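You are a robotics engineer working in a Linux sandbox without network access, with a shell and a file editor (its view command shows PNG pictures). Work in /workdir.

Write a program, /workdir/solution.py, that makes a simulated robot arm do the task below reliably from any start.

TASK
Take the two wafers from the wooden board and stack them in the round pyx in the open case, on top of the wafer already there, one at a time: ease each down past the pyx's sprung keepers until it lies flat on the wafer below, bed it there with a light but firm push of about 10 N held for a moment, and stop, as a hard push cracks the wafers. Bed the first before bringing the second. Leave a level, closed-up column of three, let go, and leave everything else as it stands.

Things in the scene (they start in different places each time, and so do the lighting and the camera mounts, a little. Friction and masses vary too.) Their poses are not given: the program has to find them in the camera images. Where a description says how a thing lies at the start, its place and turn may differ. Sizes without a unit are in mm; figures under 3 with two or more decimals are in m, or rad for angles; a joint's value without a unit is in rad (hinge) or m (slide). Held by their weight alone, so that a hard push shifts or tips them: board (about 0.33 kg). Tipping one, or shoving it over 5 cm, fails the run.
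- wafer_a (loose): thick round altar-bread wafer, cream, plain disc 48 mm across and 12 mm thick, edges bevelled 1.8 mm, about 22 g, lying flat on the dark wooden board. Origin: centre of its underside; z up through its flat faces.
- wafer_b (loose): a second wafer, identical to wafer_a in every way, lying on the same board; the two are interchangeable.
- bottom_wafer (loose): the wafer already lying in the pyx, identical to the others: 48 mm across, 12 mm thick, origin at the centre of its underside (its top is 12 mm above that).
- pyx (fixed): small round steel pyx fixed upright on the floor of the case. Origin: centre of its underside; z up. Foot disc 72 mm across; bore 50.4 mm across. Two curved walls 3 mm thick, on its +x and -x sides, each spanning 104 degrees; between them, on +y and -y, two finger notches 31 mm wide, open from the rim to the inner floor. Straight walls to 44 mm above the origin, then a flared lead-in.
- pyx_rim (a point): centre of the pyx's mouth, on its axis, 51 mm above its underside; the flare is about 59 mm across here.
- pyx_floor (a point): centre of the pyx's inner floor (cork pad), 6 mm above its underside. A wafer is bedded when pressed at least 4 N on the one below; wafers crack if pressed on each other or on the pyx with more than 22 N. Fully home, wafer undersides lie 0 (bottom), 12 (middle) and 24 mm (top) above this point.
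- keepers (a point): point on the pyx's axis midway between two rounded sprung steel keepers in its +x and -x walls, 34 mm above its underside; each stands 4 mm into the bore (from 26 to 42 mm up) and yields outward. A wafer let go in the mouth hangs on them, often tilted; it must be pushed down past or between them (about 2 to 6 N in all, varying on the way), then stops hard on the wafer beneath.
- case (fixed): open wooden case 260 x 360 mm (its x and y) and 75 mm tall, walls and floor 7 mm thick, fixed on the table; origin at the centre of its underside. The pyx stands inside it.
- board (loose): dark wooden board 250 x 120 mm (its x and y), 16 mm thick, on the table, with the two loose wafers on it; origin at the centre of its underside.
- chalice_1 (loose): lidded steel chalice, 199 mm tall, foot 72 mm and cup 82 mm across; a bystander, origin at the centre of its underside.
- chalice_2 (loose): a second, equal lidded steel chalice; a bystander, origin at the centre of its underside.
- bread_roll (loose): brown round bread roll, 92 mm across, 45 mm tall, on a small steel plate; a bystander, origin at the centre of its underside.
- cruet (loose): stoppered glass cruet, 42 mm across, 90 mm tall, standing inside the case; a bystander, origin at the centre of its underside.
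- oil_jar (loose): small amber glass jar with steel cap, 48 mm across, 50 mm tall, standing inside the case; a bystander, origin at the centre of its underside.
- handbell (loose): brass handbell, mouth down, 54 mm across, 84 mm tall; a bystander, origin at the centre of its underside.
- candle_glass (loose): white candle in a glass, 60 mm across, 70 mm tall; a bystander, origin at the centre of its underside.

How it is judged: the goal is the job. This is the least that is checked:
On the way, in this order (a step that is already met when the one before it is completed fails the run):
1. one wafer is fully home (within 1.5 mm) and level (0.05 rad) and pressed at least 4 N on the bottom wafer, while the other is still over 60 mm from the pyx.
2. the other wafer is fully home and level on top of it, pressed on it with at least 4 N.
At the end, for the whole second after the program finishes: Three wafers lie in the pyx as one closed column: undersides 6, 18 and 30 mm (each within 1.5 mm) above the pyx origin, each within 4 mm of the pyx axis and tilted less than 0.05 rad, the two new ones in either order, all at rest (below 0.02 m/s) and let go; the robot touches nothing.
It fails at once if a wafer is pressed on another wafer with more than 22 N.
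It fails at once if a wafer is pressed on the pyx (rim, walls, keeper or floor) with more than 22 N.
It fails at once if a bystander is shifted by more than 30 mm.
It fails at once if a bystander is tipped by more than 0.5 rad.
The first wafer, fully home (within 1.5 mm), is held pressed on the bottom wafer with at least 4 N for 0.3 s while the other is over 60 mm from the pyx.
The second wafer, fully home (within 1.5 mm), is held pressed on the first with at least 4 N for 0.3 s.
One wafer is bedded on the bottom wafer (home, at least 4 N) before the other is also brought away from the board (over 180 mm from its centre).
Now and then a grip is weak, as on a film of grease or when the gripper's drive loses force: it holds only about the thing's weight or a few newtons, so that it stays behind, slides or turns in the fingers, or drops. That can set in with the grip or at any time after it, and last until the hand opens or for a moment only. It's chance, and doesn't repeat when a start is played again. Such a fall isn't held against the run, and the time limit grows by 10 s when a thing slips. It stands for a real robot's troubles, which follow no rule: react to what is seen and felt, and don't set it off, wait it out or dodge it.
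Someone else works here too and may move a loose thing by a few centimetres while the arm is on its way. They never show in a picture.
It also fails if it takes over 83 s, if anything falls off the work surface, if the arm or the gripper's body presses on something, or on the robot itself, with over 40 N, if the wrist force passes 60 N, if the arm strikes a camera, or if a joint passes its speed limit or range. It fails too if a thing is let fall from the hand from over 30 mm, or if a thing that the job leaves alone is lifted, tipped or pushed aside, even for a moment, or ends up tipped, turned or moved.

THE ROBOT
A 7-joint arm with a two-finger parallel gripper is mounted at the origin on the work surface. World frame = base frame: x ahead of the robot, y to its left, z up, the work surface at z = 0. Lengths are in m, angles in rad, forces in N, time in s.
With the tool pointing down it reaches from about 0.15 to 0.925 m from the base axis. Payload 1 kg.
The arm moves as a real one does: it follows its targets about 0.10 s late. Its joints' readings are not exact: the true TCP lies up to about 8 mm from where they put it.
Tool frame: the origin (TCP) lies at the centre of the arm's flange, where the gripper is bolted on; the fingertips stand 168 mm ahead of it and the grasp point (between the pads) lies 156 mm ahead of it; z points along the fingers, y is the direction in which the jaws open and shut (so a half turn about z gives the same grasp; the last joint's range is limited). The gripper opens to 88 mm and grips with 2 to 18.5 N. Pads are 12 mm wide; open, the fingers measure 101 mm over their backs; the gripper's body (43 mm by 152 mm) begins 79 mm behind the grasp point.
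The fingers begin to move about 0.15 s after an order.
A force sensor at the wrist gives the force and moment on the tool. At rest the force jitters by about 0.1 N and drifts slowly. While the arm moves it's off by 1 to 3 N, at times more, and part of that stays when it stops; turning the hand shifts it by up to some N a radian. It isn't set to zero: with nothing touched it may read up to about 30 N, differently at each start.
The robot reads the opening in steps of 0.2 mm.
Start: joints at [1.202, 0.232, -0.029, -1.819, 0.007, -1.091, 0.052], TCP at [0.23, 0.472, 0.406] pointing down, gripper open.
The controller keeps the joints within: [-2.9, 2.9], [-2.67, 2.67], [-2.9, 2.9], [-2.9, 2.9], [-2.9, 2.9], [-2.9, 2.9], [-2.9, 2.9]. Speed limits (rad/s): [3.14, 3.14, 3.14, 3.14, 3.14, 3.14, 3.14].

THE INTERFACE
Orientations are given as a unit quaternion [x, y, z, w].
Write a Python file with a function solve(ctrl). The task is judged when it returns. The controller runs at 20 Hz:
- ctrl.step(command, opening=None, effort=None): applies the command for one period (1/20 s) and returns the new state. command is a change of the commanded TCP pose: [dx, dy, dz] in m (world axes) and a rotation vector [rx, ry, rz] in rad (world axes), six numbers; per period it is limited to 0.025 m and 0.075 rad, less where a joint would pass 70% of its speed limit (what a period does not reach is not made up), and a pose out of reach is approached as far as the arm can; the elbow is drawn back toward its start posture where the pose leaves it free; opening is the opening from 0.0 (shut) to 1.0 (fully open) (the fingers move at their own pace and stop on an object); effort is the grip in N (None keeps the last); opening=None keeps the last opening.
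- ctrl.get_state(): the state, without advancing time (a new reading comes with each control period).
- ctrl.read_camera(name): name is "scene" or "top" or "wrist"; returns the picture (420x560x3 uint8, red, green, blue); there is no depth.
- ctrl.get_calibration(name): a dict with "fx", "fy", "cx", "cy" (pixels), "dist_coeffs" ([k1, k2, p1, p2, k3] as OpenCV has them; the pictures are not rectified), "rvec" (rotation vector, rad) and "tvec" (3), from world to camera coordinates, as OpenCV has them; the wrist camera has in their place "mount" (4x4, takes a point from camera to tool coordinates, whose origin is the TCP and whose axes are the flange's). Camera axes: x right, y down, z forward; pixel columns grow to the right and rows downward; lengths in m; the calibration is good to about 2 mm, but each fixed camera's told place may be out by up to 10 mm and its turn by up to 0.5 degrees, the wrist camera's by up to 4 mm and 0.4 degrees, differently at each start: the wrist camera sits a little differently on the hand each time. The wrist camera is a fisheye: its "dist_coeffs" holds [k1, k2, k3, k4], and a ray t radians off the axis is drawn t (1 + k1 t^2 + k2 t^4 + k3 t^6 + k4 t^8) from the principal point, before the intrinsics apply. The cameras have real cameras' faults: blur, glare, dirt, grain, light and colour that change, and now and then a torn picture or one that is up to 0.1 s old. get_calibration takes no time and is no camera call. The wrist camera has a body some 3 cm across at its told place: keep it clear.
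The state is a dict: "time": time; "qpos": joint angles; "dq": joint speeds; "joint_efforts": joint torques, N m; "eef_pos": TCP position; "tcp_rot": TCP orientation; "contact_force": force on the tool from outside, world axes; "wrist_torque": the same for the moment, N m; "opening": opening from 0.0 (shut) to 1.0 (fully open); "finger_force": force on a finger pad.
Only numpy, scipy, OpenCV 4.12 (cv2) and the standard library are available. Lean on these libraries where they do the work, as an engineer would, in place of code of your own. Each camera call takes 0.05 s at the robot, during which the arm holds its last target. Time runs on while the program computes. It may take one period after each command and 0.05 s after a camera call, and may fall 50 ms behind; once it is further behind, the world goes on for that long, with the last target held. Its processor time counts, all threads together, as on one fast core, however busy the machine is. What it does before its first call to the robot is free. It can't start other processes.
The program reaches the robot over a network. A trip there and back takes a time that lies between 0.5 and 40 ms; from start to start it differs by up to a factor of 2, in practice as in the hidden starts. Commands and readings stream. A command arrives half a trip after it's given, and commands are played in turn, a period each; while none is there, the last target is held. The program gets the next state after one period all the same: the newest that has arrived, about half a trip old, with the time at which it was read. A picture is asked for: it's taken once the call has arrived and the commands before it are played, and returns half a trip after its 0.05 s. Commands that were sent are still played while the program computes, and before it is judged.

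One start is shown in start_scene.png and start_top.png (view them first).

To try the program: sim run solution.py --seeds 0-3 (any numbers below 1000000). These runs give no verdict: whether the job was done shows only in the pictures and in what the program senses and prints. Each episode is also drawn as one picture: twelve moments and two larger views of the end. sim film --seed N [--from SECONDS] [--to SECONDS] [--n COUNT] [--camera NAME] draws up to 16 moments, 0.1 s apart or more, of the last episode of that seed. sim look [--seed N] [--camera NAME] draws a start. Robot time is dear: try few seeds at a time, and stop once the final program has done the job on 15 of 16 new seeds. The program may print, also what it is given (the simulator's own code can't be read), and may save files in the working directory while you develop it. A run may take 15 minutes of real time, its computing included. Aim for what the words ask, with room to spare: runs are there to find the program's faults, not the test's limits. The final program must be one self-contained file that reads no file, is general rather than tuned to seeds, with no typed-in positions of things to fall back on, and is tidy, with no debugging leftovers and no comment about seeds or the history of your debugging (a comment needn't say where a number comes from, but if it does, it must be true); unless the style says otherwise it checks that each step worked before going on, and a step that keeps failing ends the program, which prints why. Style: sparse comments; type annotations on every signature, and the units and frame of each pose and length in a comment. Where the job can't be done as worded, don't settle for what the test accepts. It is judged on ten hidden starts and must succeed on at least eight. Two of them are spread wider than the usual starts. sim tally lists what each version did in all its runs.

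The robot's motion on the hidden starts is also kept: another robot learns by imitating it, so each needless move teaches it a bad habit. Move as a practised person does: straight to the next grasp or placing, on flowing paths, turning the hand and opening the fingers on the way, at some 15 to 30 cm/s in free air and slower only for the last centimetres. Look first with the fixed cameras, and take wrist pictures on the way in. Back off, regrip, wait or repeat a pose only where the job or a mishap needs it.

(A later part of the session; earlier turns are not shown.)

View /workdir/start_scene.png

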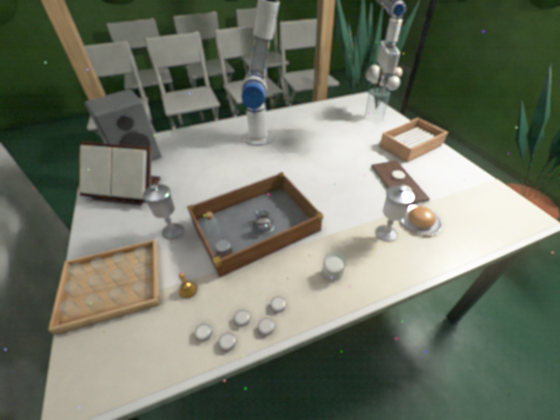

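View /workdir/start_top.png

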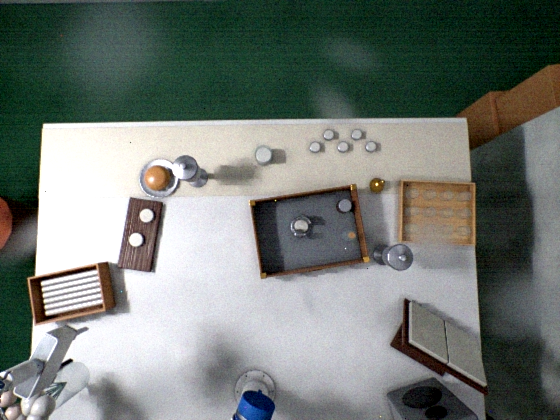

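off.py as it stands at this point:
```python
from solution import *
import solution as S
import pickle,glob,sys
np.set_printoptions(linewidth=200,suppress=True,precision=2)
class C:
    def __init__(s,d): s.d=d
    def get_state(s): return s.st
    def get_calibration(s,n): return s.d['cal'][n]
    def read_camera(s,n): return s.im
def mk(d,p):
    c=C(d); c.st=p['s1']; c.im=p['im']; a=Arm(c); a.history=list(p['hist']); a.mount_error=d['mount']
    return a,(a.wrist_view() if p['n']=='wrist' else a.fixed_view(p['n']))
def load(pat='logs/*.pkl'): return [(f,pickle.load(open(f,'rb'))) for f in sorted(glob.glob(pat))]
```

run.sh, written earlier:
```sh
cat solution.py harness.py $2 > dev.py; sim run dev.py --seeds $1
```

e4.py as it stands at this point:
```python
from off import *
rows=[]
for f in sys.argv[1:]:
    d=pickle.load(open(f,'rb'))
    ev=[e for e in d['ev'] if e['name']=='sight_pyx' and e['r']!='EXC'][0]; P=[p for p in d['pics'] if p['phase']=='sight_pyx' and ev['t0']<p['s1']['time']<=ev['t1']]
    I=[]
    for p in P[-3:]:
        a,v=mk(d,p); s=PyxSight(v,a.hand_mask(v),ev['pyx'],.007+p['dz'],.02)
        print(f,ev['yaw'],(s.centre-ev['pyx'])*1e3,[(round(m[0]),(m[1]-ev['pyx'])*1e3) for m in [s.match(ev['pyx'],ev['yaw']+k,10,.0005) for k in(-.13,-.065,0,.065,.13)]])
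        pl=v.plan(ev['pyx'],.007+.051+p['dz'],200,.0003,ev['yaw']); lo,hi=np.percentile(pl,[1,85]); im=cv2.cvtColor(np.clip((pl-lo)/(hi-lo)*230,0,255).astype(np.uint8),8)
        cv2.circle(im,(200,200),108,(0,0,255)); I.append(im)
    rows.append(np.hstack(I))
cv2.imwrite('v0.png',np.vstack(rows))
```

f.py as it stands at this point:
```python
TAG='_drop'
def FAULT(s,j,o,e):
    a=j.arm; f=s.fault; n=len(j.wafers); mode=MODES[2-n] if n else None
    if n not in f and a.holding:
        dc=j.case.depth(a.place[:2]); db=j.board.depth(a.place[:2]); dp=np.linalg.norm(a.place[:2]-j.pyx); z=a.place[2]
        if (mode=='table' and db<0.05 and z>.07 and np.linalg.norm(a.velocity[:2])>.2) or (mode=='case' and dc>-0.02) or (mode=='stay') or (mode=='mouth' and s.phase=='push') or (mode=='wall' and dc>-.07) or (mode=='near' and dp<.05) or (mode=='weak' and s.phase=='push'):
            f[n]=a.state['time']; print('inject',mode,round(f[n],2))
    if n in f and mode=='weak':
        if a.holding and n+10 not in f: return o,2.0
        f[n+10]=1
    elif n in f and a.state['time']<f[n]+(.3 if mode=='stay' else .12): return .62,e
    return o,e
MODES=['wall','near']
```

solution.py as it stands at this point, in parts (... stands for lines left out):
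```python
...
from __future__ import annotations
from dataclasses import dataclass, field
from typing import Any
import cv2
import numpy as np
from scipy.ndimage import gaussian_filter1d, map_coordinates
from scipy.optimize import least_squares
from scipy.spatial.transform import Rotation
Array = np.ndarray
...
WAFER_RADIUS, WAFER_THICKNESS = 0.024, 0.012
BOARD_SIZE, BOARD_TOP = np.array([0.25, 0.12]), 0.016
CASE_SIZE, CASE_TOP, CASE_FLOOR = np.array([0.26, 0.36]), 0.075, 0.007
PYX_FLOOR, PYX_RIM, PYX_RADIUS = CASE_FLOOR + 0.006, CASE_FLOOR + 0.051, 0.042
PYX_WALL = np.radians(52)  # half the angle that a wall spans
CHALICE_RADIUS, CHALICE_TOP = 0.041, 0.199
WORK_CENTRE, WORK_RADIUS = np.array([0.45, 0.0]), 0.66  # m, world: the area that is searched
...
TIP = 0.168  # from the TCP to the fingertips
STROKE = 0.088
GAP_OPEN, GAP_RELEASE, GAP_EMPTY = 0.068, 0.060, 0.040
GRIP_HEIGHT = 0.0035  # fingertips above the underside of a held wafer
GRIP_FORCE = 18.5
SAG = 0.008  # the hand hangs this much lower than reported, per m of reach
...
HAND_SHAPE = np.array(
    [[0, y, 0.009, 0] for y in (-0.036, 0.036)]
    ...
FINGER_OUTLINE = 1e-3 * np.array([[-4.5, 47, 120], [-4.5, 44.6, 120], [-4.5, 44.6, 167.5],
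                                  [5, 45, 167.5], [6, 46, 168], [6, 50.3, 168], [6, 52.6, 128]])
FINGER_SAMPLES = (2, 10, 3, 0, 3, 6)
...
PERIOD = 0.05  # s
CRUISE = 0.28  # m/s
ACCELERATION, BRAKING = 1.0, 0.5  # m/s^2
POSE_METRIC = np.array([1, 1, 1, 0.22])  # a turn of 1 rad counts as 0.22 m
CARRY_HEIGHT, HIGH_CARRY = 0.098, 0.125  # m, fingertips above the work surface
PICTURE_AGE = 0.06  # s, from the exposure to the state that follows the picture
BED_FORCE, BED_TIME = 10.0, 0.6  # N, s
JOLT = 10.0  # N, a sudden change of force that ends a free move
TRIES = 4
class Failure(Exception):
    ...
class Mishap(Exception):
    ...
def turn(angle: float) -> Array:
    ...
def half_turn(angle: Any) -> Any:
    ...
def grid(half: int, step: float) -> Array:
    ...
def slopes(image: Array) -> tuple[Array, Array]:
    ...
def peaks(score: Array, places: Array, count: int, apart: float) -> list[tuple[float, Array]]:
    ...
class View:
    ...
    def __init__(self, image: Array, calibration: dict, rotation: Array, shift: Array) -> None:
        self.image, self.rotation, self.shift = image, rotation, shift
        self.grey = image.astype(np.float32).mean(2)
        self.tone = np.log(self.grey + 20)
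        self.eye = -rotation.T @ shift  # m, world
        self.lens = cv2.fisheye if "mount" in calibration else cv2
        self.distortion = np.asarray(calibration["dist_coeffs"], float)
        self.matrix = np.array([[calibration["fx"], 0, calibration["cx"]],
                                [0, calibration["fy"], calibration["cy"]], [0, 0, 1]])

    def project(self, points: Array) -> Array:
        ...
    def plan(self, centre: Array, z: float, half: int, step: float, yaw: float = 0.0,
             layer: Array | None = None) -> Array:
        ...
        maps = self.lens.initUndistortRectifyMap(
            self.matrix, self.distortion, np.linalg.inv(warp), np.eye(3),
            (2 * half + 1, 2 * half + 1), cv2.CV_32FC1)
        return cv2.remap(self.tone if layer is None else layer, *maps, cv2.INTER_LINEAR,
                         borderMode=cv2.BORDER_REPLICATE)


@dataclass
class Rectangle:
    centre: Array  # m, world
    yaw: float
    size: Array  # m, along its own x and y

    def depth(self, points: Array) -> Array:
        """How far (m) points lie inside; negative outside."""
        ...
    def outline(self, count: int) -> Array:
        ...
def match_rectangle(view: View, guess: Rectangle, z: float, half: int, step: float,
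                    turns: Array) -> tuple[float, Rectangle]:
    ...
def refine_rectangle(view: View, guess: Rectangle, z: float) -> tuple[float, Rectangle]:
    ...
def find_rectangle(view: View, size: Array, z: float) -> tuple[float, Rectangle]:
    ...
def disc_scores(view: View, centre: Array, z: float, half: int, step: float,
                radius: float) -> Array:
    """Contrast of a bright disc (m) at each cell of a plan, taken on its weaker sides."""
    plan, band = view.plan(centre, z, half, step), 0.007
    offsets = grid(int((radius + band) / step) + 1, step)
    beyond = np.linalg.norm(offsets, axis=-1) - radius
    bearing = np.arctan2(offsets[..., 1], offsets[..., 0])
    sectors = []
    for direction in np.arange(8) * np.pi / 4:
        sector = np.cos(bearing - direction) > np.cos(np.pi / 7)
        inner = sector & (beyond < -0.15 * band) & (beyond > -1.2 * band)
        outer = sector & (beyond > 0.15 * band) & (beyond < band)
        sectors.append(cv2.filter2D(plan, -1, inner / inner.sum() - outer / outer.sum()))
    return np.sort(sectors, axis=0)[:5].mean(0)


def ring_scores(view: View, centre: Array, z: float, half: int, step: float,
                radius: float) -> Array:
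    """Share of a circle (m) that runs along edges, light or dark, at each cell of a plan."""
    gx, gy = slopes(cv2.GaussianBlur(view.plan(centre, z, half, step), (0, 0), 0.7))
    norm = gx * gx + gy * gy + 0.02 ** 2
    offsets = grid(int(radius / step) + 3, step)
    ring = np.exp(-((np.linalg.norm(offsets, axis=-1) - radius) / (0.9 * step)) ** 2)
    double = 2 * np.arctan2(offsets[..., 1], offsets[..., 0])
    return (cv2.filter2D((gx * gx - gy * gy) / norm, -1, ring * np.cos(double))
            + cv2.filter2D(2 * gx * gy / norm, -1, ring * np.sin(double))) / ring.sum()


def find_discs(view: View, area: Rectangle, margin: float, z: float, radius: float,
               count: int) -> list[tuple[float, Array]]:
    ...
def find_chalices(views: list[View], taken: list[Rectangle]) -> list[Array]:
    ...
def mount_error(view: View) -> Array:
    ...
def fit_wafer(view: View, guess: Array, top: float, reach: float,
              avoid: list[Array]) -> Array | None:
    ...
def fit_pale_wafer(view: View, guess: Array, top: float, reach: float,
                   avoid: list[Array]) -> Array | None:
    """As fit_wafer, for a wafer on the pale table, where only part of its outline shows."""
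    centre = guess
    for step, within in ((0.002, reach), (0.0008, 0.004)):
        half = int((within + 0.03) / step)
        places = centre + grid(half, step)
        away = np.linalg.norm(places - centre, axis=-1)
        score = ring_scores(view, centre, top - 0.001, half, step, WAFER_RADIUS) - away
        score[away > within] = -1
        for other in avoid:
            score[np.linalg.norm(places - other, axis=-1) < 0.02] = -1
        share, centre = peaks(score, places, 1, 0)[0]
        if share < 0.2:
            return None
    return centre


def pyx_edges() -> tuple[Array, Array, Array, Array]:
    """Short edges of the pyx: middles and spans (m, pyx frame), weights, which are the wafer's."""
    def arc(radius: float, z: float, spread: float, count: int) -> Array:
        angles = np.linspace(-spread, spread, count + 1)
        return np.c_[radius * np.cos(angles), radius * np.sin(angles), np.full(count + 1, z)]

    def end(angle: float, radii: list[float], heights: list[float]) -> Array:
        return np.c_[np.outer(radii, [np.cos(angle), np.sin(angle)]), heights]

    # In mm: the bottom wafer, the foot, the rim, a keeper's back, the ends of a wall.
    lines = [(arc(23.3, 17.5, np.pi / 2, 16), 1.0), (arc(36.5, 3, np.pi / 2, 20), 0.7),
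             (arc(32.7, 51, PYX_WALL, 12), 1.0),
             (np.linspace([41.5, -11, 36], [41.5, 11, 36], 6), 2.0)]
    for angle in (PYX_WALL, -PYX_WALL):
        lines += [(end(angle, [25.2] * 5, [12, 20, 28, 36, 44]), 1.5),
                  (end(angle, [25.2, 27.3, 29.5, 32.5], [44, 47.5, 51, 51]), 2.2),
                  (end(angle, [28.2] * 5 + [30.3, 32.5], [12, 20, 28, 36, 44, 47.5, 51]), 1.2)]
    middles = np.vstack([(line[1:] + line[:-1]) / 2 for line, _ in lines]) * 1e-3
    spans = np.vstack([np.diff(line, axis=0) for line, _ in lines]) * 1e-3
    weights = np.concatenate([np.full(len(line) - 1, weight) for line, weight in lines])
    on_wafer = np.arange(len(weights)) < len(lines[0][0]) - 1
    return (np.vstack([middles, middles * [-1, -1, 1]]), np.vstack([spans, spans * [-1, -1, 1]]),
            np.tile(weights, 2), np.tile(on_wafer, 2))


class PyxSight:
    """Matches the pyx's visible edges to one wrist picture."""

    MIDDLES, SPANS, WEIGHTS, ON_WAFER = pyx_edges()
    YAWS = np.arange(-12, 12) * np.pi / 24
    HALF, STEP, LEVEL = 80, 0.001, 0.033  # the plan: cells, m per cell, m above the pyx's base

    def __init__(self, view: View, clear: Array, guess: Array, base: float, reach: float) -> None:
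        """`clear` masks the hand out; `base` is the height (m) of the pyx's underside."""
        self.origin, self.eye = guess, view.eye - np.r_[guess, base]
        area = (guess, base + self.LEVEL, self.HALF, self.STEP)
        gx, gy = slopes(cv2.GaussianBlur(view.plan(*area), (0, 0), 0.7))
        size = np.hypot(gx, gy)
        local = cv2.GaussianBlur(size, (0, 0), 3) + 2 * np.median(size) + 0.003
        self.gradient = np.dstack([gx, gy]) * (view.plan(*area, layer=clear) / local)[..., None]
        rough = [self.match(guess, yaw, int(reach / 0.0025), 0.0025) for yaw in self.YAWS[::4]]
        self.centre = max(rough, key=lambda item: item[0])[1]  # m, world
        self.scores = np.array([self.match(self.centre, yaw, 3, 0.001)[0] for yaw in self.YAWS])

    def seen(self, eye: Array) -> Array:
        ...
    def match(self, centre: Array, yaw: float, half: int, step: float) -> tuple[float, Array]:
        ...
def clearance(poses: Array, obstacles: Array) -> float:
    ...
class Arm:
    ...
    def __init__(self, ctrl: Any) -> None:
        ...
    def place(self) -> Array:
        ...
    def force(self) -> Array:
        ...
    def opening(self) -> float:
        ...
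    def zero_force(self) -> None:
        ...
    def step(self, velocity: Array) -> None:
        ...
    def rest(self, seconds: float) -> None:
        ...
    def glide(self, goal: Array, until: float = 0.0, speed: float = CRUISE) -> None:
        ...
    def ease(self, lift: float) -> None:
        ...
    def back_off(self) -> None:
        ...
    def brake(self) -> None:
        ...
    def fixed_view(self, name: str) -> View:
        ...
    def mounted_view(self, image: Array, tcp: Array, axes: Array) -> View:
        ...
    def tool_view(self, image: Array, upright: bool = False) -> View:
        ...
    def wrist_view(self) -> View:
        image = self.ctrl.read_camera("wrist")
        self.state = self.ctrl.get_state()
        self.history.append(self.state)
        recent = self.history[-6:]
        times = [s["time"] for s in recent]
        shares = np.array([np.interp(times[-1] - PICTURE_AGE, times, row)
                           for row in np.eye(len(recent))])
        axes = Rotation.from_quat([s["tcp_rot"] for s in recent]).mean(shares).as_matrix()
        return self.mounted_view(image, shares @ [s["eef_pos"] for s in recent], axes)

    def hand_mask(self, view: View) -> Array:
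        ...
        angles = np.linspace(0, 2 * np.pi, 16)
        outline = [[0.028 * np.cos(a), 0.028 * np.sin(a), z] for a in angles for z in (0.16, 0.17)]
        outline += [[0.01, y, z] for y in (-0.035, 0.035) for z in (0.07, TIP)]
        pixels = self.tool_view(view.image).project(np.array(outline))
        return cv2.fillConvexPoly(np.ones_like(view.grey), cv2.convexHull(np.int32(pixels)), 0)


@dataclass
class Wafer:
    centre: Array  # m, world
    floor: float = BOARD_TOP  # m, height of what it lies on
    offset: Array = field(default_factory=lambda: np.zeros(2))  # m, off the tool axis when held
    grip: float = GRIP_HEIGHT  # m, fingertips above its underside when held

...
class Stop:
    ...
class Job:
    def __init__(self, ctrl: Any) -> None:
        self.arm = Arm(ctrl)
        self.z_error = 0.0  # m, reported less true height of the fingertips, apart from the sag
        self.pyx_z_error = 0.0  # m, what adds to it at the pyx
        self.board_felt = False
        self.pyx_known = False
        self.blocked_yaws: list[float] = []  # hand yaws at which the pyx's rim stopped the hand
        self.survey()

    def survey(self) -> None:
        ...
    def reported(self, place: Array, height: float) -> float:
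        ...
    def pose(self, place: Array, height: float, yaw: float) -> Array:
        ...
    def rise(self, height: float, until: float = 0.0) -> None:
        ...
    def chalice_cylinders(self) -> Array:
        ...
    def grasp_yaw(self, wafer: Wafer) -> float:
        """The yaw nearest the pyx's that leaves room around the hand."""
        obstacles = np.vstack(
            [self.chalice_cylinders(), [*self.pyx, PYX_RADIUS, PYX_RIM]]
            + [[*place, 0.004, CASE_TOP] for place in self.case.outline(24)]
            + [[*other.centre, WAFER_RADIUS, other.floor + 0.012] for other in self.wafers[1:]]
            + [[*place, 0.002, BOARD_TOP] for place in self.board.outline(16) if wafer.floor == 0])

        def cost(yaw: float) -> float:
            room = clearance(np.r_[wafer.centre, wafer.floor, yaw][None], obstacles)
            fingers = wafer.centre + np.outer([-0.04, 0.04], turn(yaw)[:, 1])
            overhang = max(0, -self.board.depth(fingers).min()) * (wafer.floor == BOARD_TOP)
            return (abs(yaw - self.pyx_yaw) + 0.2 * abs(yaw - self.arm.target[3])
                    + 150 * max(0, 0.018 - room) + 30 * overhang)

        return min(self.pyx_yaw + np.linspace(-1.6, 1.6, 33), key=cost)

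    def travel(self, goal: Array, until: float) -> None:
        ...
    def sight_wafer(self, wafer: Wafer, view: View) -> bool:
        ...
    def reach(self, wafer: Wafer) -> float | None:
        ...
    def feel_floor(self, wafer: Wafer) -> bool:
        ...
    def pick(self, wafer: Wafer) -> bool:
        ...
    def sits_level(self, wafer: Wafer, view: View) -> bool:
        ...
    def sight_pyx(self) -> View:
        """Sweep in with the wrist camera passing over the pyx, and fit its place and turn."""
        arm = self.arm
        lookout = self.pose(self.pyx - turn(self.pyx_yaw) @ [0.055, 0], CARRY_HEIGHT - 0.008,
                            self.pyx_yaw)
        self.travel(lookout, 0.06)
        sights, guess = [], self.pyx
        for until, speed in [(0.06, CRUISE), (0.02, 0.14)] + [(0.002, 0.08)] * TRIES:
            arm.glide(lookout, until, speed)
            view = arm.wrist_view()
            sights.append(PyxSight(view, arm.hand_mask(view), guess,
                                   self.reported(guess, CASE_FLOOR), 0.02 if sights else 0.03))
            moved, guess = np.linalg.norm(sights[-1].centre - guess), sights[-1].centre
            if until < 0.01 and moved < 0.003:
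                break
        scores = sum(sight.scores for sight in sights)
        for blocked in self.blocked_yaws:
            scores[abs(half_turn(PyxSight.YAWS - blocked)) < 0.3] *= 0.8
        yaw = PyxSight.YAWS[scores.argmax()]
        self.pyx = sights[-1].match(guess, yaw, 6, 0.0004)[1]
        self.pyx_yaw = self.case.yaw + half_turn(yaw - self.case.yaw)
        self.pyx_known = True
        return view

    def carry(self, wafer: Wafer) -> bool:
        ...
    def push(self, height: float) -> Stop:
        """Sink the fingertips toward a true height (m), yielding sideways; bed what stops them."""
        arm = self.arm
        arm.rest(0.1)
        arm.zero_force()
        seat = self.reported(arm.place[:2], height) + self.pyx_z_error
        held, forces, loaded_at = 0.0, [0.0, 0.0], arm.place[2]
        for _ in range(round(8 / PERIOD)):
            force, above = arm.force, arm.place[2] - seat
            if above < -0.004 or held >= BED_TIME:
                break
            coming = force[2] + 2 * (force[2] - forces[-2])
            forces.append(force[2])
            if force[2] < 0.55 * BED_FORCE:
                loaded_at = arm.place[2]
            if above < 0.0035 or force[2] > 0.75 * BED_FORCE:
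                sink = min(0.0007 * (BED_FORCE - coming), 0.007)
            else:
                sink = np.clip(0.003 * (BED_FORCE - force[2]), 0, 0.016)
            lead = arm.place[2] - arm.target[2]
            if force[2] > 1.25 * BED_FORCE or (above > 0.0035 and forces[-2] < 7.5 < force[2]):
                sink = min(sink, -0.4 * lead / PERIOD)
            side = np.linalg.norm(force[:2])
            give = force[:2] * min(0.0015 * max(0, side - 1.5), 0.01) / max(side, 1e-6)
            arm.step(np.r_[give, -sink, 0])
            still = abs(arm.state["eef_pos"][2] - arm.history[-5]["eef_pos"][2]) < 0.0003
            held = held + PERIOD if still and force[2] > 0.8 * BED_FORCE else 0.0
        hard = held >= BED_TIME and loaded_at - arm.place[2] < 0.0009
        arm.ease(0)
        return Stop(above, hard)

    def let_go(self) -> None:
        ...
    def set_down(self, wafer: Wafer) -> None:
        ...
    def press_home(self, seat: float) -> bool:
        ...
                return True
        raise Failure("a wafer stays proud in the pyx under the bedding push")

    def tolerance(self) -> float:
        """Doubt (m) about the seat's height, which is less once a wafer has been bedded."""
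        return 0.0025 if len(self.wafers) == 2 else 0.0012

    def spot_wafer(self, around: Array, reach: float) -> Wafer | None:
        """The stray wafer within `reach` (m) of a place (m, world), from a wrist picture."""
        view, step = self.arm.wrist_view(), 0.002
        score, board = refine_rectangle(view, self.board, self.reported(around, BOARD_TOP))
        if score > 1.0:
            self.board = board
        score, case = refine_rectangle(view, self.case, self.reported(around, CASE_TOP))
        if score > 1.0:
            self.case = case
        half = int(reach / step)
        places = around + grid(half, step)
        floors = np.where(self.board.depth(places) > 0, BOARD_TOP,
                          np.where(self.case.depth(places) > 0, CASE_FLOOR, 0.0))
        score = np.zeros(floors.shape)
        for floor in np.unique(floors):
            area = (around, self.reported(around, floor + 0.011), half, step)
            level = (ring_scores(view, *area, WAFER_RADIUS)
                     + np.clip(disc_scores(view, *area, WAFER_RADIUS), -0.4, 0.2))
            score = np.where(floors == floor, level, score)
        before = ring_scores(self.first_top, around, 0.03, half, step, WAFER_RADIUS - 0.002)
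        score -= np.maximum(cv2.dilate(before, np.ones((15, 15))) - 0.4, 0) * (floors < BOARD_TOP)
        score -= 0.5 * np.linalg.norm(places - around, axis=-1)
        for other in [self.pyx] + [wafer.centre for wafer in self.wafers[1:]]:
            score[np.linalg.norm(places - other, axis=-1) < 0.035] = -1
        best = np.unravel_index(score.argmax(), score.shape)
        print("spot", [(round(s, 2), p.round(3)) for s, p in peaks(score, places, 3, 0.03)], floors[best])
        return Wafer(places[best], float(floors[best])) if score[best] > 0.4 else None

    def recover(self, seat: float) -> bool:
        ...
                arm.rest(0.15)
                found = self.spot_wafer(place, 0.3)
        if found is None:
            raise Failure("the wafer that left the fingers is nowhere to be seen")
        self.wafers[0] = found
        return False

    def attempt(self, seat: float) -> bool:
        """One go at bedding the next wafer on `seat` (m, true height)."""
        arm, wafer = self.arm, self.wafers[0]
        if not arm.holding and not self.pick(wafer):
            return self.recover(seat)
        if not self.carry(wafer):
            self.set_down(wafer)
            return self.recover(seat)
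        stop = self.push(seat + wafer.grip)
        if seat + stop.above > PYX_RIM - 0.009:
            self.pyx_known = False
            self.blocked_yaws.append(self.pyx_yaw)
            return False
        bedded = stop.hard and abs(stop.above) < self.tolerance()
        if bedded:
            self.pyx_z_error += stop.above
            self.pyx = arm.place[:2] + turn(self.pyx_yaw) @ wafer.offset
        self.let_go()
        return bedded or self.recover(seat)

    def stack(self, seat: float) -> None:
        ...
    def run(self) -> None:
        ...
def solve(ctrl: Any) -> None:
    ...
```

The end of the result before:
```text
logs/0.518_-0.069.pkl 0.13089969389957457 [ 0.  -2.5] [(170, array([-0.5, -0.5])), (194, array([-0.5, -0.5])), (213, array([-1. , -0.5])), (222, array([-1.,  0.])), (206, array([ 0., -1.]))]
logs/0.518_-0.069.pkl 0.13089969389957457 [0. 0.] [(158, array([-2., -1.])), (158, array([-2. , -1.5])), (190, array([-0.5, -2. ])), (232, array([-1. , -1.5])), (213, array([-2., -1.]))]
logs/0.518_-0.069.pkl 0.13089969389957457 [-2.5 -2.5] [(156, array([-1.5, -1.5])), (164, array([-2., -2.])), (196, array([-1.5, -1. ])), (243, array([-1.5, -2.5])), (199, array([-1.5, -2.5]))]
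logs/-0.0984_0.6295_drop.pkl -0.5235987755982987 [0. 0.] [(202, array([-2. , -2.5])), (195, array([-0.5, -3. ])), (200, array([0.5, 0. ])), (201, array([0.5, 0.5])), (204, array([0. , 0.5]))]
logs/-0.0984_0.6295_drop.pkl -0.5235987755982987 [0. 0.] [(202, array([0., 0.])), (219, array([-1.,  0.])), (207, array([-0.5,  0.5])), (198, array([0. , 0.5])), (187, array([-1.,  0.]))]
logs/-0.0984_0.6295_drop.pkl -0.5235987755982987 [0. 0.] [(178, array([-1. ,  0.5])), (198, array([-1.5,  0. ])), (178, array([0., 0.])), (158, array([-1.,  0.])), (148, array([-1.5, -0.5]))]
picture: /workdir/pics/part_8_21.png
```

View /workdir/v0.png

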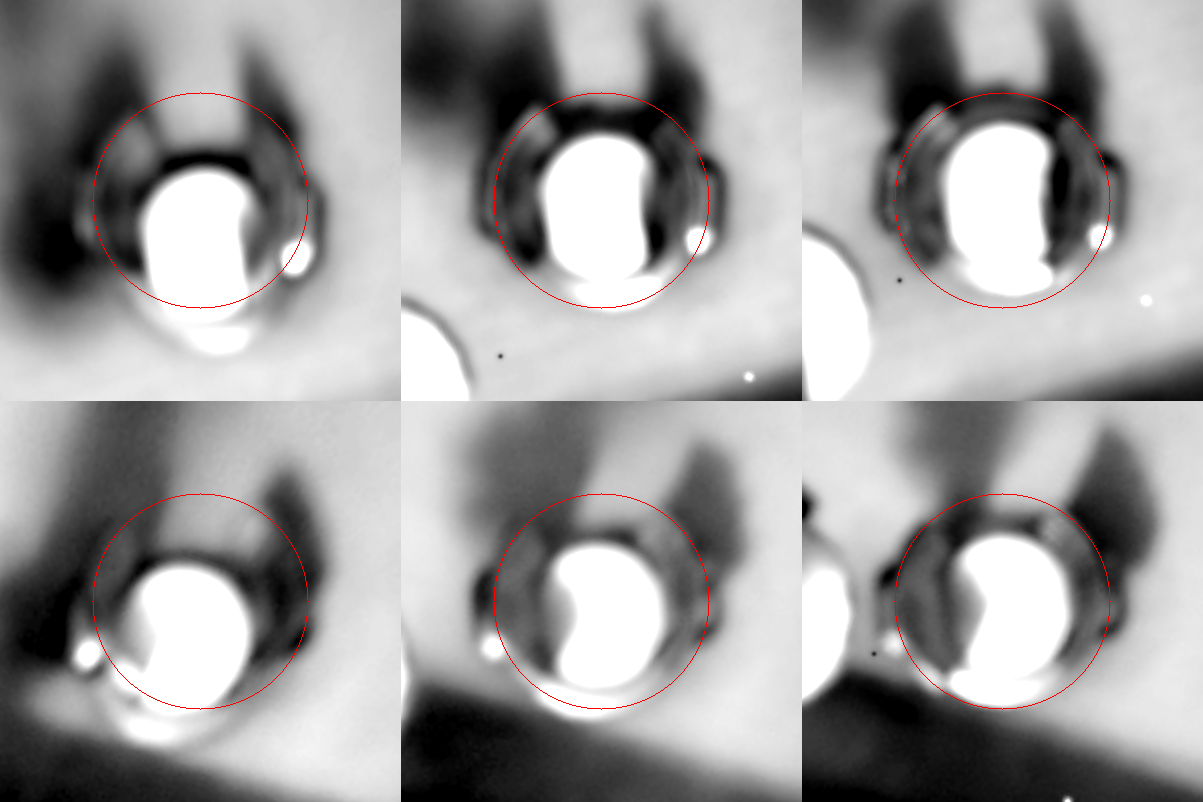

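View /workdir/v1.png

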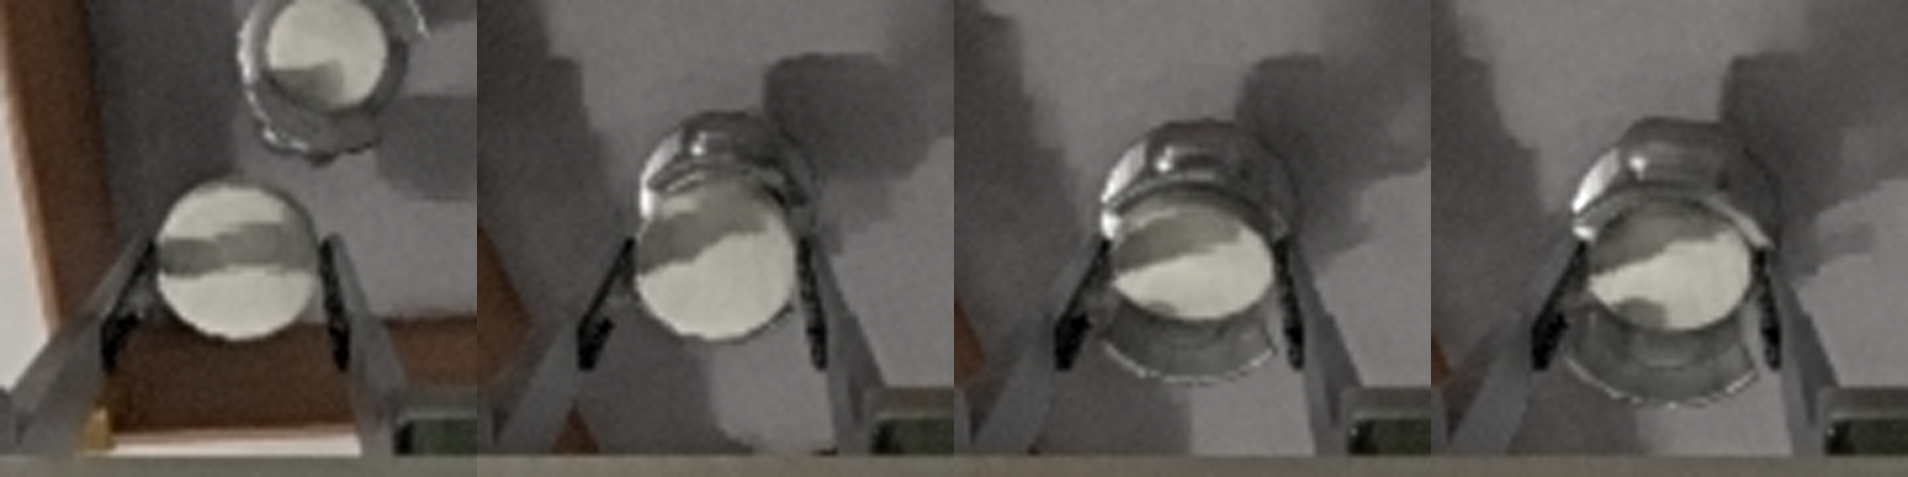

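```bash
cd /workdir; cat > ed.py <<'E'
s=open('solution.py').read()
def rep(a,b):
    global s
    assert s.count(a)==1,(s.count(a),a); s=s.replace(a,b)
def between(a,b,new):
    global s
    i=s.index(a); j=s.index(b,i); s=s[:i]+new+s[j:]
def save(): open('solution.py','w').write(s)
E
python3 - <<'E'
from ed import *
rep("        self.eye = -rotation.T","        self.clear = np.ones_like(self.grey)  # 0 where the hand is in the picture\n        self.eye = -rotation.T")
rep('''                radius: float) -> Array:
    """Share of a circle''','''                radius: float, grain: float = 0.02) -> Array:
    """Share of a circle''')
rep("    norm = gx * gx + gy * gy + 0.02 ** 2\n","    weight = view.plan(centre, z, half, step, layer=view.clear) / (gx * gx + gy * gy + grain ** 2)\n")
rep("(gx * gx - gy * gy) / norm","(gx * gx - gy * gy) * weight")
rep("2 * gx * gy / norm","2 * gx * gy * weight")
rep("half, step, WAFER_RADIUS) - away","half, step, WAFER_RADIUS, 4 * step) - away")
rep('''view: View, clear: Array, guess: Array, base: float, reach: float) -> None:
        """`clear` masks the hand out; `base` is the height (m) of the pyx's underside."""''','''view: View, guess: Array, base: float, reach: float) -> None:
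        """Look within `reach` (m) of the guess (m, world) for a pyx at the height `base` (m)."""''')
rep("layer=clear)","layer=view.clear)")
between("        return self.mounted_view(image, shares","@dataclass\nclass Wafer",'''        view = self.mounted_view(image, shares @ [s["eef_pos"] for s in recent], axes)
        self.mask_hand(view)
        return view

    def mask_hand(self, view: View) -> None:
        finger = np.array([[x, self.opening / 2 + y, z]  # m, tool frame
                           for z, wide, back in ((0.171, 0.008, 0.008), (0.12, 0.01, 0.014),
                                                 (0.09, 0.012, 0.025))
                           for x in (-wide, wide) for y in (-0.002, back)])
        body = np.array([[0.022, y, z] for y in np.linspace(-0.08, 0.08, 9) for z in (0.03, 0.08)])
        wafer = np.array([[0.028 * np.cos(a), 0.028 * np.sin(a), z]
                          for a in np.arange(16) * np.pi / 8 for z in (0.16, 0.17)])
        camera = self.tool_view(view.image)
        for part in [finger, finger * [1, -1, 1], body] + [wafer] * self.holding:
            cv2.fillConvexPoly(view.clear, cv2.convexHull(np.int32(camera.project(part))), 0)


''')
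rep('''PyxSight(view, arm.hand_mask(view), guess,
                                   self.reported(guess, CASE_FLOOR), 0.02 if sights else 0.03))''','''PyxSight(view, guess, self.reported(guess, CASE_FLOOR),
                                   0.02 if sights else 0.03))''')
between("        yaw = PyxSight.YAWS[scores.argmax()]","        self.pyx_yaw = self.case.yaw + half",'''        yaw = max(PyxSight.YAWS[scores.argmax()] + np.linspace(-0.12, 0.12, 9),
                  key=lambda yaw: sum(sight.match(guess, yaw, 5, 0.0008)[0] for sight in sights))
        self.pyx = sights[-1].match(guess, yaw, 10, 0.0004)[1]
''')
rep("np.arange(-12, 12) * np.pi / 24","np.arange(-16, 16) * np.pi / 32")
rep("self.YAWS[::4]","self.YAWS[::5]")
rep("np.linspace(-0.12, 0.12, 9)","np.linspace(-0.09, 0.09, 7)")
rep("give = force[:2] * min(0.0015 * max(0, side - 1.5), 0.01) / max(side, 1e-6)","yielding = (0.003 if force[2] < 0.6 * BED_FORCE else 0.001) * max(0, side - 0.8)\n            give = force[:2] * min(yielding, 0.01) / max(side, 1e-6)")
between("    def spot_wafer(","    def attempt(",'''    def note_bystanders(self) -> None:
        """List the round things that stood off the board at the start."""
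        half, step = int(WORK_RADIUS / 0.003), 0.003
        places = WORK_CENTRE + grid(half, step)
        score = np.max([ring_scores(self.first_top, WORK_CENTRE, 0.05, half, step, radius)
                        for radius in (0.019, 0.024, 0.029)], axis=0)
        score[(self.board.depth(places) > -0.02)
              | (np.linalg.norm(places - self.pyx, axis=-1) < 0.06)] = 0
        self.bystanders = [place for value, place in peaks(score, places, 16, 0.04) if value > 0.6]

    def spot_wafer(self, around: Array, reach: float, least: float) -> Wafer | None:
        """The stray wafer within `reach` (m) of a place (m, world), if it scores `least`."""
        view, step = self.arm.wrist_view(), 0.002
        score, board = refine_rectangle(view, self.board, self.reported(around, BOARD_TOP))
        if score > 1.0:
            self.board = board
        score, case = refine_rectangle(view, self.case, self.reported(around, CASE_TOP))
        if score > 1.0:
            self.case = case
        half = int(reach / step)
        places = around + grid(half, step)
        floors = np.where(self.board.depth(places) > 0, BOARD_TOP,
                          np.where(self.case.depth(places) > 0, CASE_FLOOR, 0.0))
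        scores = np.zeros(floors.shape)
        for floor in np.unique(floors):
            area = (around, self.reported(around, floor + 0.011), half, step, WAFER_RADIUS)
            level = ring_scores(view, *area, 0.008)
            if floor > 0:
                level += np.clip(2 * disc_scores(view, *area) - 0.3, -0.5, 0.2)
            scores = np.where(floors == floor, level, scores)
        scores -= 0.5 * np.linalg.norm(places - around, axis=-1)
        higher = places + (view.eye[:2] - places) * 0.04 / view.eye[2]
        for thing in self.bystanders + self.chalices:
            scores[np.linalg.norm(higher - thing, axis=-1) < 0.05] = -1
        for thing in [self.pyx] + [wafer.centre for wafer in self.wafers[1:]]:
            scores[np.linalg.norm(places - thing, axis=-1) < 0.04] = -1
        best = np.unravel_index(scores.argmax(), scores.shape)
        print("spot", [(round(s, 2), p.round(3)) for s, p in peaks(scores, places, 3, 0.03)], floors[best])
        return Wafer(places[best], float(floors[best])) if scores[best] > least else None

    def recover(self, seat: float) -> bool:
        """Find the wafer that is not in the fingers. True if it was in the pyx and is bedded."""
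        arm = self.arm
        lost_at = np.asarray(arm.history[-3]["eef_pos"])[:2]
        to_pyx = np.linalg.norm(lost_at - self.pyx) if self.pyx_known else np.inf
        arm.brake()
        if to_pyx < 0.008 and self.press_home(seat):
            return True
        arm.gap = GAP_OPEN
        self.rise(CARRY_HEIGHT - 0.008)
        if not self.bystanders:
            self.note_bystanders()
        arm.rest(0.3)
        found = self.spot_wafer(lost_at, 0.2, 0.7)
        if found is None and 0.008 <= to_pyx < 0.06 and self.press_home(seat):
            return True
        arm.gap = GAP_OPEN
        high = CHALICE_TOP + 0.015
        for place, height, reach in ((lost_at, CARRY_HEIGHT, 0.2), (lost_at, high, 0.35),
                                     (self.board.centre, high, 0.35),
                                     (self.case.centre, high, 0.3)):
            if found is None:
                yaw = np.arctan2(place[1], place[0])
                self.travel(self.pose(place - turn(yaw) @ [0.06, 0], height, yaw), 0)
                arm.rest(0.1)
                found = self.spot_wafer(place, reach, 0.4)
        if found is None:
            raise Failure("the wafer that left the fingers is nowhere to be seen")
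        self.wafers[0] = found
        return False

''')
rep("        self.survey()\n","        self.bystanders: list[Array] = []  # m, world; listed once a wafer has gone astray\n        self.survey()\n")
rep("""            + [[*place, 0.002, BOARD_TOP]""","""            + [[*place, 0.035, 0.07] for place in self.bystanders]
            + [[*place, 0.002, BOARD_TOP]""")
save()
E
sed -i 's/a.hand_mask(v),//' e1.py e3.py e4.py; sed -i 's/a.mount_error=d\[.mount.\]/a.mount_error=d["mount"]; a.holding=p["phase"] in ("sight_pyx","carry")/' off.py
cat > e5.py <<'E'
from off import *
for f,d in load('logs/*_drop.pkl'):
  for p in d['pics']:
    if p['phase']!='recover': continue
    a,v=mk(d,p); j=Job.__new__(Job); j.arm=a; j.z_error=0; j.board=Rectangle(*d['board'],BOARD_SIZE); j.case=Rectangle(*d['case'],CASE_SIZE); j.pyx=p['pyx']; j.chalices=d['chal']; j.wafers=[Wafer(*w) for w in p['w']]
    j.first_top=mk(d,d['pics'][0])[1]; j.note_bystanders(); print(f,np.round(j.bystanders,2).tolist())
    a.history=list(p['hist']); j.spot_wafer(v.eye[:2],.33,.4)
E
python3 e5.py
```

```text
logs/-0.0984_0.6295_drop.pkl [[0.79, 0.01], [0.64, -0.41], [0.48, -0.37], [0.84, -0.4], [0.84, -0.3], [0.88, -0.25], [0.88, -0.35], [0.84, -0.2], [0.01, -0.58], [0.34, -0.49], [0.0, 0.02], [0.68, -0.54], [-0.05, -0.58]]
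spot [(0.88, array([0.41, 0.18])), (0.4, array([0.48, 0.28])), (0.36, array([0.77, 0.17]))] 0.016
logs/-0.1151_0.5924_drop.pkl [[0.56, -0.32], [0.82, -0.02], [0.65, -0.39], [0.82, -0.42], [0.78, 0.2], [0.4, -0.3], [0.88, -0.37], [0.83, -0.23], [0.88, -0.27], [0.82, -0.32], [0.0, 0.01]]
spot [(0.36, array([ 0.35, -0.4 ])), (0.36, array([ 0.42, -0.37])), (0.33, array([0.8 , 0.06]))] 0.0
logs/-0.1151_0.5924_drop.pkl [[0.56, -0.32], [0.82, -0.02], [0.65, -0.39], [0.82, -0.42], [0.78, 0.2], [0.4, -0.3], [0.88, -0.37], [0.83, -0.23], [0.88, -0.27], [0.82, -0.32], [0.0, 0.01]]
spot [(0.44, array([ 0.47, -0.44])), (0.39, array([ 0.35, -0.38])), (0.32, array([0.64, 0.01]))] 0.0
logs/-0.1151_0.5924_drop.pkl [[0.56, -0.32], [0.82, -0.02], [0.65, -0.39], [0.82, -0.42], [0.78, 0.2], [0.4, -0.3], [0.88, -0.37], [0.83, -0.23], [0.88, -0.27], [0.82, -0.32], [0.0, 0.01]]
spot [(0.37, array([ 0.67, -0.05])), (0.31, array([ 0.47, -0.43])), (0.27, array([ 0.37, -0.38]))] 0.0
logs/-0.1151_0.5924_drop.pkl [[0.56, -0.32], [0.82, -0.02], [0.65, -0.39], [0.82, -0.42], [0.78, 0.2], [0.4, -0.3], [0.88, -0.37], [0.83, -0.23], [0.88, -0.27], [0.82, -0.32], [0.0, 0.01]]
spot [(0.28, array([ 0.65, -0.03])), (0.25, array([ 0.64, -0.47])), (0.24, array([ 0.66, -0.34]))] 0.0
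logs/-0.1151_0.5924_drop.pkl [[0.56, -0.32], [0.82, -0.02], [0.65, -0.39], [0.82, -0.42], [0.78, 0.2], [0.4, -0.3], [0.88, -0.37], [0.83, -0.23], [0.88, -0.27], [0.82, -0.32], [0.0, 0.01]]
spot [(0.55, array([ 0.55, -0.51])), (0.36, array([ 0.59, -0.47])), (0.3, array([ 0.64, -0.03]))] 0.0
logs/-0.1251_0.5962_drop.pkl [[0.7, -0.35], [0.8, -0.04], [0.66, -0.44], [0.83, -0.41], [0.87, -0.27], [0.87, -0.36], [0.82, -0.22], [-0.01, -0.6], [0.55, -0.35], [0.82, -0.32], [0.3, 0.47], [0.78, 0.19], [-0.07, -0.62]]
spot [(0.69, array([0.44, 0.16])), (0.54, array([0.72, 0.18])), (0.53, array([0.56, 0.3 ]))] 0.0
logs/-0.1251_0.5962_drop.pkl [[0.7, -0.35], [0.8, -0.04], [0.66, -0.44], [0.83, -0.41], [0.87, -0.27], [0.87, -0.36], [0.82, -0.22], [-0.01, -0.6], [0.55, -0.35], [0.82, -0.32], [0.3, 0.47], [0.78, 0.19], [-0.07, -0.62]]
spot [(1.14, array([ 0.59, -0.1 ])), (0.55, array([ 0.81, -0.1 ])), (0.44, array([0.76, 0.06]))] 0.007
```

```bash
cd /workdir; python3 - <<'E'
from ed import *
rep("(lost_at, high, 0.35),\n                                     (self.board.centre, high, 0.35),\n                                     (self.case.centre, high, 0.3)):","(lost_at, high, 0.28),\n                                     (self.board.centre, high, 0.24),\n                                     (self.case.centre, high, 0.22)):")
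rep("found = self.spot_wafer(lost_at, 0.2, 0.7)","found = self.spot_wafer(lost_at, 0.2, 0.6)")
save()
E
rm logs/*_drop.pkl; (cat f_drop.py; echo "MODES=['wall','near']") > f.py; bash run.sh 23-25 f.py;  (cat f_drop.py; echo "MODES=['table','wall']") > f.py; bash run.sh 26-27 f.py
```

```text
seed 23: ran (30.69 s, 0.88 s of it while the program computed)
  peaks (forces smoothed over 0.04 s; joint_speed as a share of its limit): {'wrist_N': 9.6, 'joint_speed': 0.29}
  printed:
    inject wall 5.36
    At 5.9 s the wafer left the fingers.
    spot [(0.19, array([ 0.632, -0.008])), (0.19, array([ 0.676, -0.018])), (0.18, array([ 0.572, -0.004]))] 0.0
    spot [(0.35, array([ 0.672, -0.052])), (0.28, array([0.5  , 0.046])), (0.25, array([0.406, 0.008]))] 0.0
    spot [(0.46, array([0.498, 0.058])), (0.44, array([ 0.664, -0.056])), (0.21, array([0.546, 0.032]))] 0.0
    inject near 25.03
    At 25.5 s the wafer left the fingers.
    pick@4.4=True sight_pyx@5.9=EXC carry@5.9=EXC recover@8.8=False pick@12.9=True sight_pyx@15.1 carry@16.0=True push@20.0=-0.4H pick@23.4=True carry@25.5=EXC push@28.8=-0.1H press_home@28.8=True recover@28.8=True
    log -0.1151_0.5924 zerr 0.1 weak [3.9, 27.2, 27.4, 27.7, 27.9, 28.2, 28.4, 28.7] off [[0.0, 0.0], [-5.1, 0.6], [0.1, 0.7]]
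seed 24: ran (39.29 s, 0.72 s of it while the program computed)
  peaks (forces smoothed over 0.04 s; joint_speed as a share of its limit): {'wrist_N': 12.02, 'joint_speed': 0.38}
  printed:
    inject wall 5.42
    At 5.9 s the wafer left the fingers.
    spot [(0.31, array([0.402, 0.143])), (0.26, array([ 0.59 , -0.069])), (0.25, array([ 0.6  , -0.023]))] 0.0
    spot [(0.43, array([0.426, 0.025])), (0.36, array([ 0.598, -0.041])), (0.34, array([ 0.326, -0.041]))] 0.0
    inject near 33.58
    At 34.0 s the wafer left the fingers.
    pick@4.4=True sight_pyx@5.9=EXC carry@5.9=EXC recover@7.7=False pick@11.4=True sight_pyx@13.7 carry@15.4=True push@21.6=28.9H sight_pyx@22.6 carry@24.6=True push@28.6=-0.3H pick@32.0=True carry@34.0=EXC push@37.4=-0.2H press_home@37.4=True recover@37.4=True
    log -0.0876_0.6038 zerr -0.0 weak [3.9, 35.5, 35.8, 36.0, 36.3, 36.5, 36.8, 37.0, 37.3] off [[0.0, 0.0], [-3.7, 0.9], [-1.8, -0.2], [0.7, 0.9]]
seed 25: ran (33.79 s, 0.71 s of it while the program computed)
  peaks (forces smoothed over 0.04 s; joint_speed as a share of its limit): {'wrist_N': 15.17, 'joint_speed': 0.46}
  printed:
    inject wall 5.62
    At 6.1 s the wafer left the fingers.
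    spot [(0.34, array([ 0.35 , -0.018])), (0.32, array([ 0.292, -0.144])), (0.27, array([0.378, 0.03 ]))] 0.0
    spot [(0.54, array([0.382, 0.022])), (0.25, array([ 0.306, -0.042])), (0.22, array([ 0.256, -0.056]))] 0.0
    inject near 28.38
    At 28.8 s the wafer left the fingers.
    pick@4.3=True sight_pyx@6.1=EXC carry@6.1=EXC recover@7.9=False pick@11.2=True sight_pyx@13.4 carry@14.3=True push@17.6=-4.0s push@22.8=-0.5H press_home@22.8=True recover@22.8=True pick@26.3=True carry@28.8=EXC push@31.9=-0.0H press_home@31.9=True recover@31.9=True
    log -0.0923_0.5869 zerr 0.1 weak [3.8, 11.4, 11.7, 11.9, 12.2, 12.4, 12.7, 13.0, 13.3, 13.7, 13.9, 14.2, 14.4, 14.7, 14.9, 15.2, 15.4, 15.7, 21.6, 21.8, 22.1, 22.3, 22.6, 22.8, 30.7, 31.0, 31.2, 31.5, 31.7, 32.0] off [[0.0, 0.0], [-1.3, 0.6], [1.1, 0.2]]
seed 23 drawn, picture: /workdir/pics/film_25_23.png
seed 24 drawn, picture: /workdir/pics/film_25_24.png
seed 25 drawn, picture: /workdir/pics/film_25_25.png
3 run
seed 26: ran (39.48 s, 0.85 s of it while the program computed)
  peaks (forces smoothed over 0.04 s; joint_speed as a share of its limit): {'wrist_N': 28.02, 'joint_speed': 0.39}
  printed:
    inject table 4.79
    At 5.2 s the wafer left the fingers.
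    spot [(0.73, array([0.502, 0.185])), (0.25, array([0.558, 0.183])), (0.23, array([0.448, 0.179]))] 0.0
    At 7.8 s the hand ran into something.
    spot [(0.78, array([0.506, 0.183])), (0.28, array([0.456, 0.181])), (0.24, array([0.652, 0.063]))] 0.0
    inject wall 23.53
    At 24.0 s the wafer left the fingers.
    spot [(1.11, array([0.563, 0.038])), (0.31, array([0.611, 0.14 ])), (0.3, array([0.763, 0.276]))] 0.007
    pick@4.3=True sight_pyx@5.2=EXC carry@5.2=EXC recover@6.1=False pick@7.8=EXC recover@8.8=False pick@12.1=True sight_pyx@14.3 carry@15.2=True push@19.2=-0.3H pick@22.5=True carry@24.0=EXC recover@24.7=False pick@27.8=True carry@29.6=True push@33.2=-2.5H push@37.6=-0.2H press_home@37.6=True recover@37.6=True
    log -0.0996_0.5906 zerr 0.1 weak [3.8, 27.3, 28.1, 28.3, 28.6, 28.8, 29.1, 29.4, 29.6, 29.9, 30.1, 30.4, 30.6, 30.9, 36.3, 36.5, 36.8, 37.0, 37.3, 37.5] off [[0.0, 0.0], [-0.8, 0.6], [0.0, 0.0], [0.6, 0.6]]
seed 27: ran (38.18 s, 0.94 s of it while the program computed)
  peaks (forces smoothed over 0.04 s; joint_speed as a share of its limit): {'wrist_N': 9.96, 'joint_speed': 0.39}
  printed:
    inject table 4.6
    At 5.0 s the wafer left the fingers.
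    spot [(1.17, array([0.468, 0.285])), (0.33, array([0.478, 0.249])), (0.29, array([0.528, 0.251]))] 0.016
    inject wall 20.3
    At 21.0 s the wafer left the fingers.
    spot [(0.27, array([0.56 , 0.058])), (0.25, array([ 0.544, -0.092])), (0.23, array([0.516, 0.06 ]))] 0.0
    spot [(0.4, array([0.5  , 0.114])), (0.3, array([ 0.55 , -0.076])), (0.24, array([ 0.644, -0.038]))] 0.0
    spot [(0.54, array([0.504, 0.108])), (0.39, array([0.33, 0.03])), (0.37, array([0.724, 0.178]))] 0.0
    pick@4.1=True sight_pyx@5.0=EXC carry@5.0=EXC recover@5.9=False pick@7.8=True sight_pyx@9.9 carry@10.8=True push@14.9=-0.2H pick@18.8=True carry@21.0=False set_down@21.0=EXC push@24.8=-4.1s press_home@24.8=False recover@27.3=False pick@30.9=True carry@32.8=True push@36.1=-0.3H
    log -0.1066_0.5949 zerr 0.2 weak [3.6] off [[0.0, 0.0], [-0.1, 1.0], [0.0, 0.0], [-0.4, 0.6]]
seed 26 drawn, picture: /workdir/pics/film_27_26.png
seed 27 drawn, picture: /workdir/pics/film_27_27.png
2 run
```

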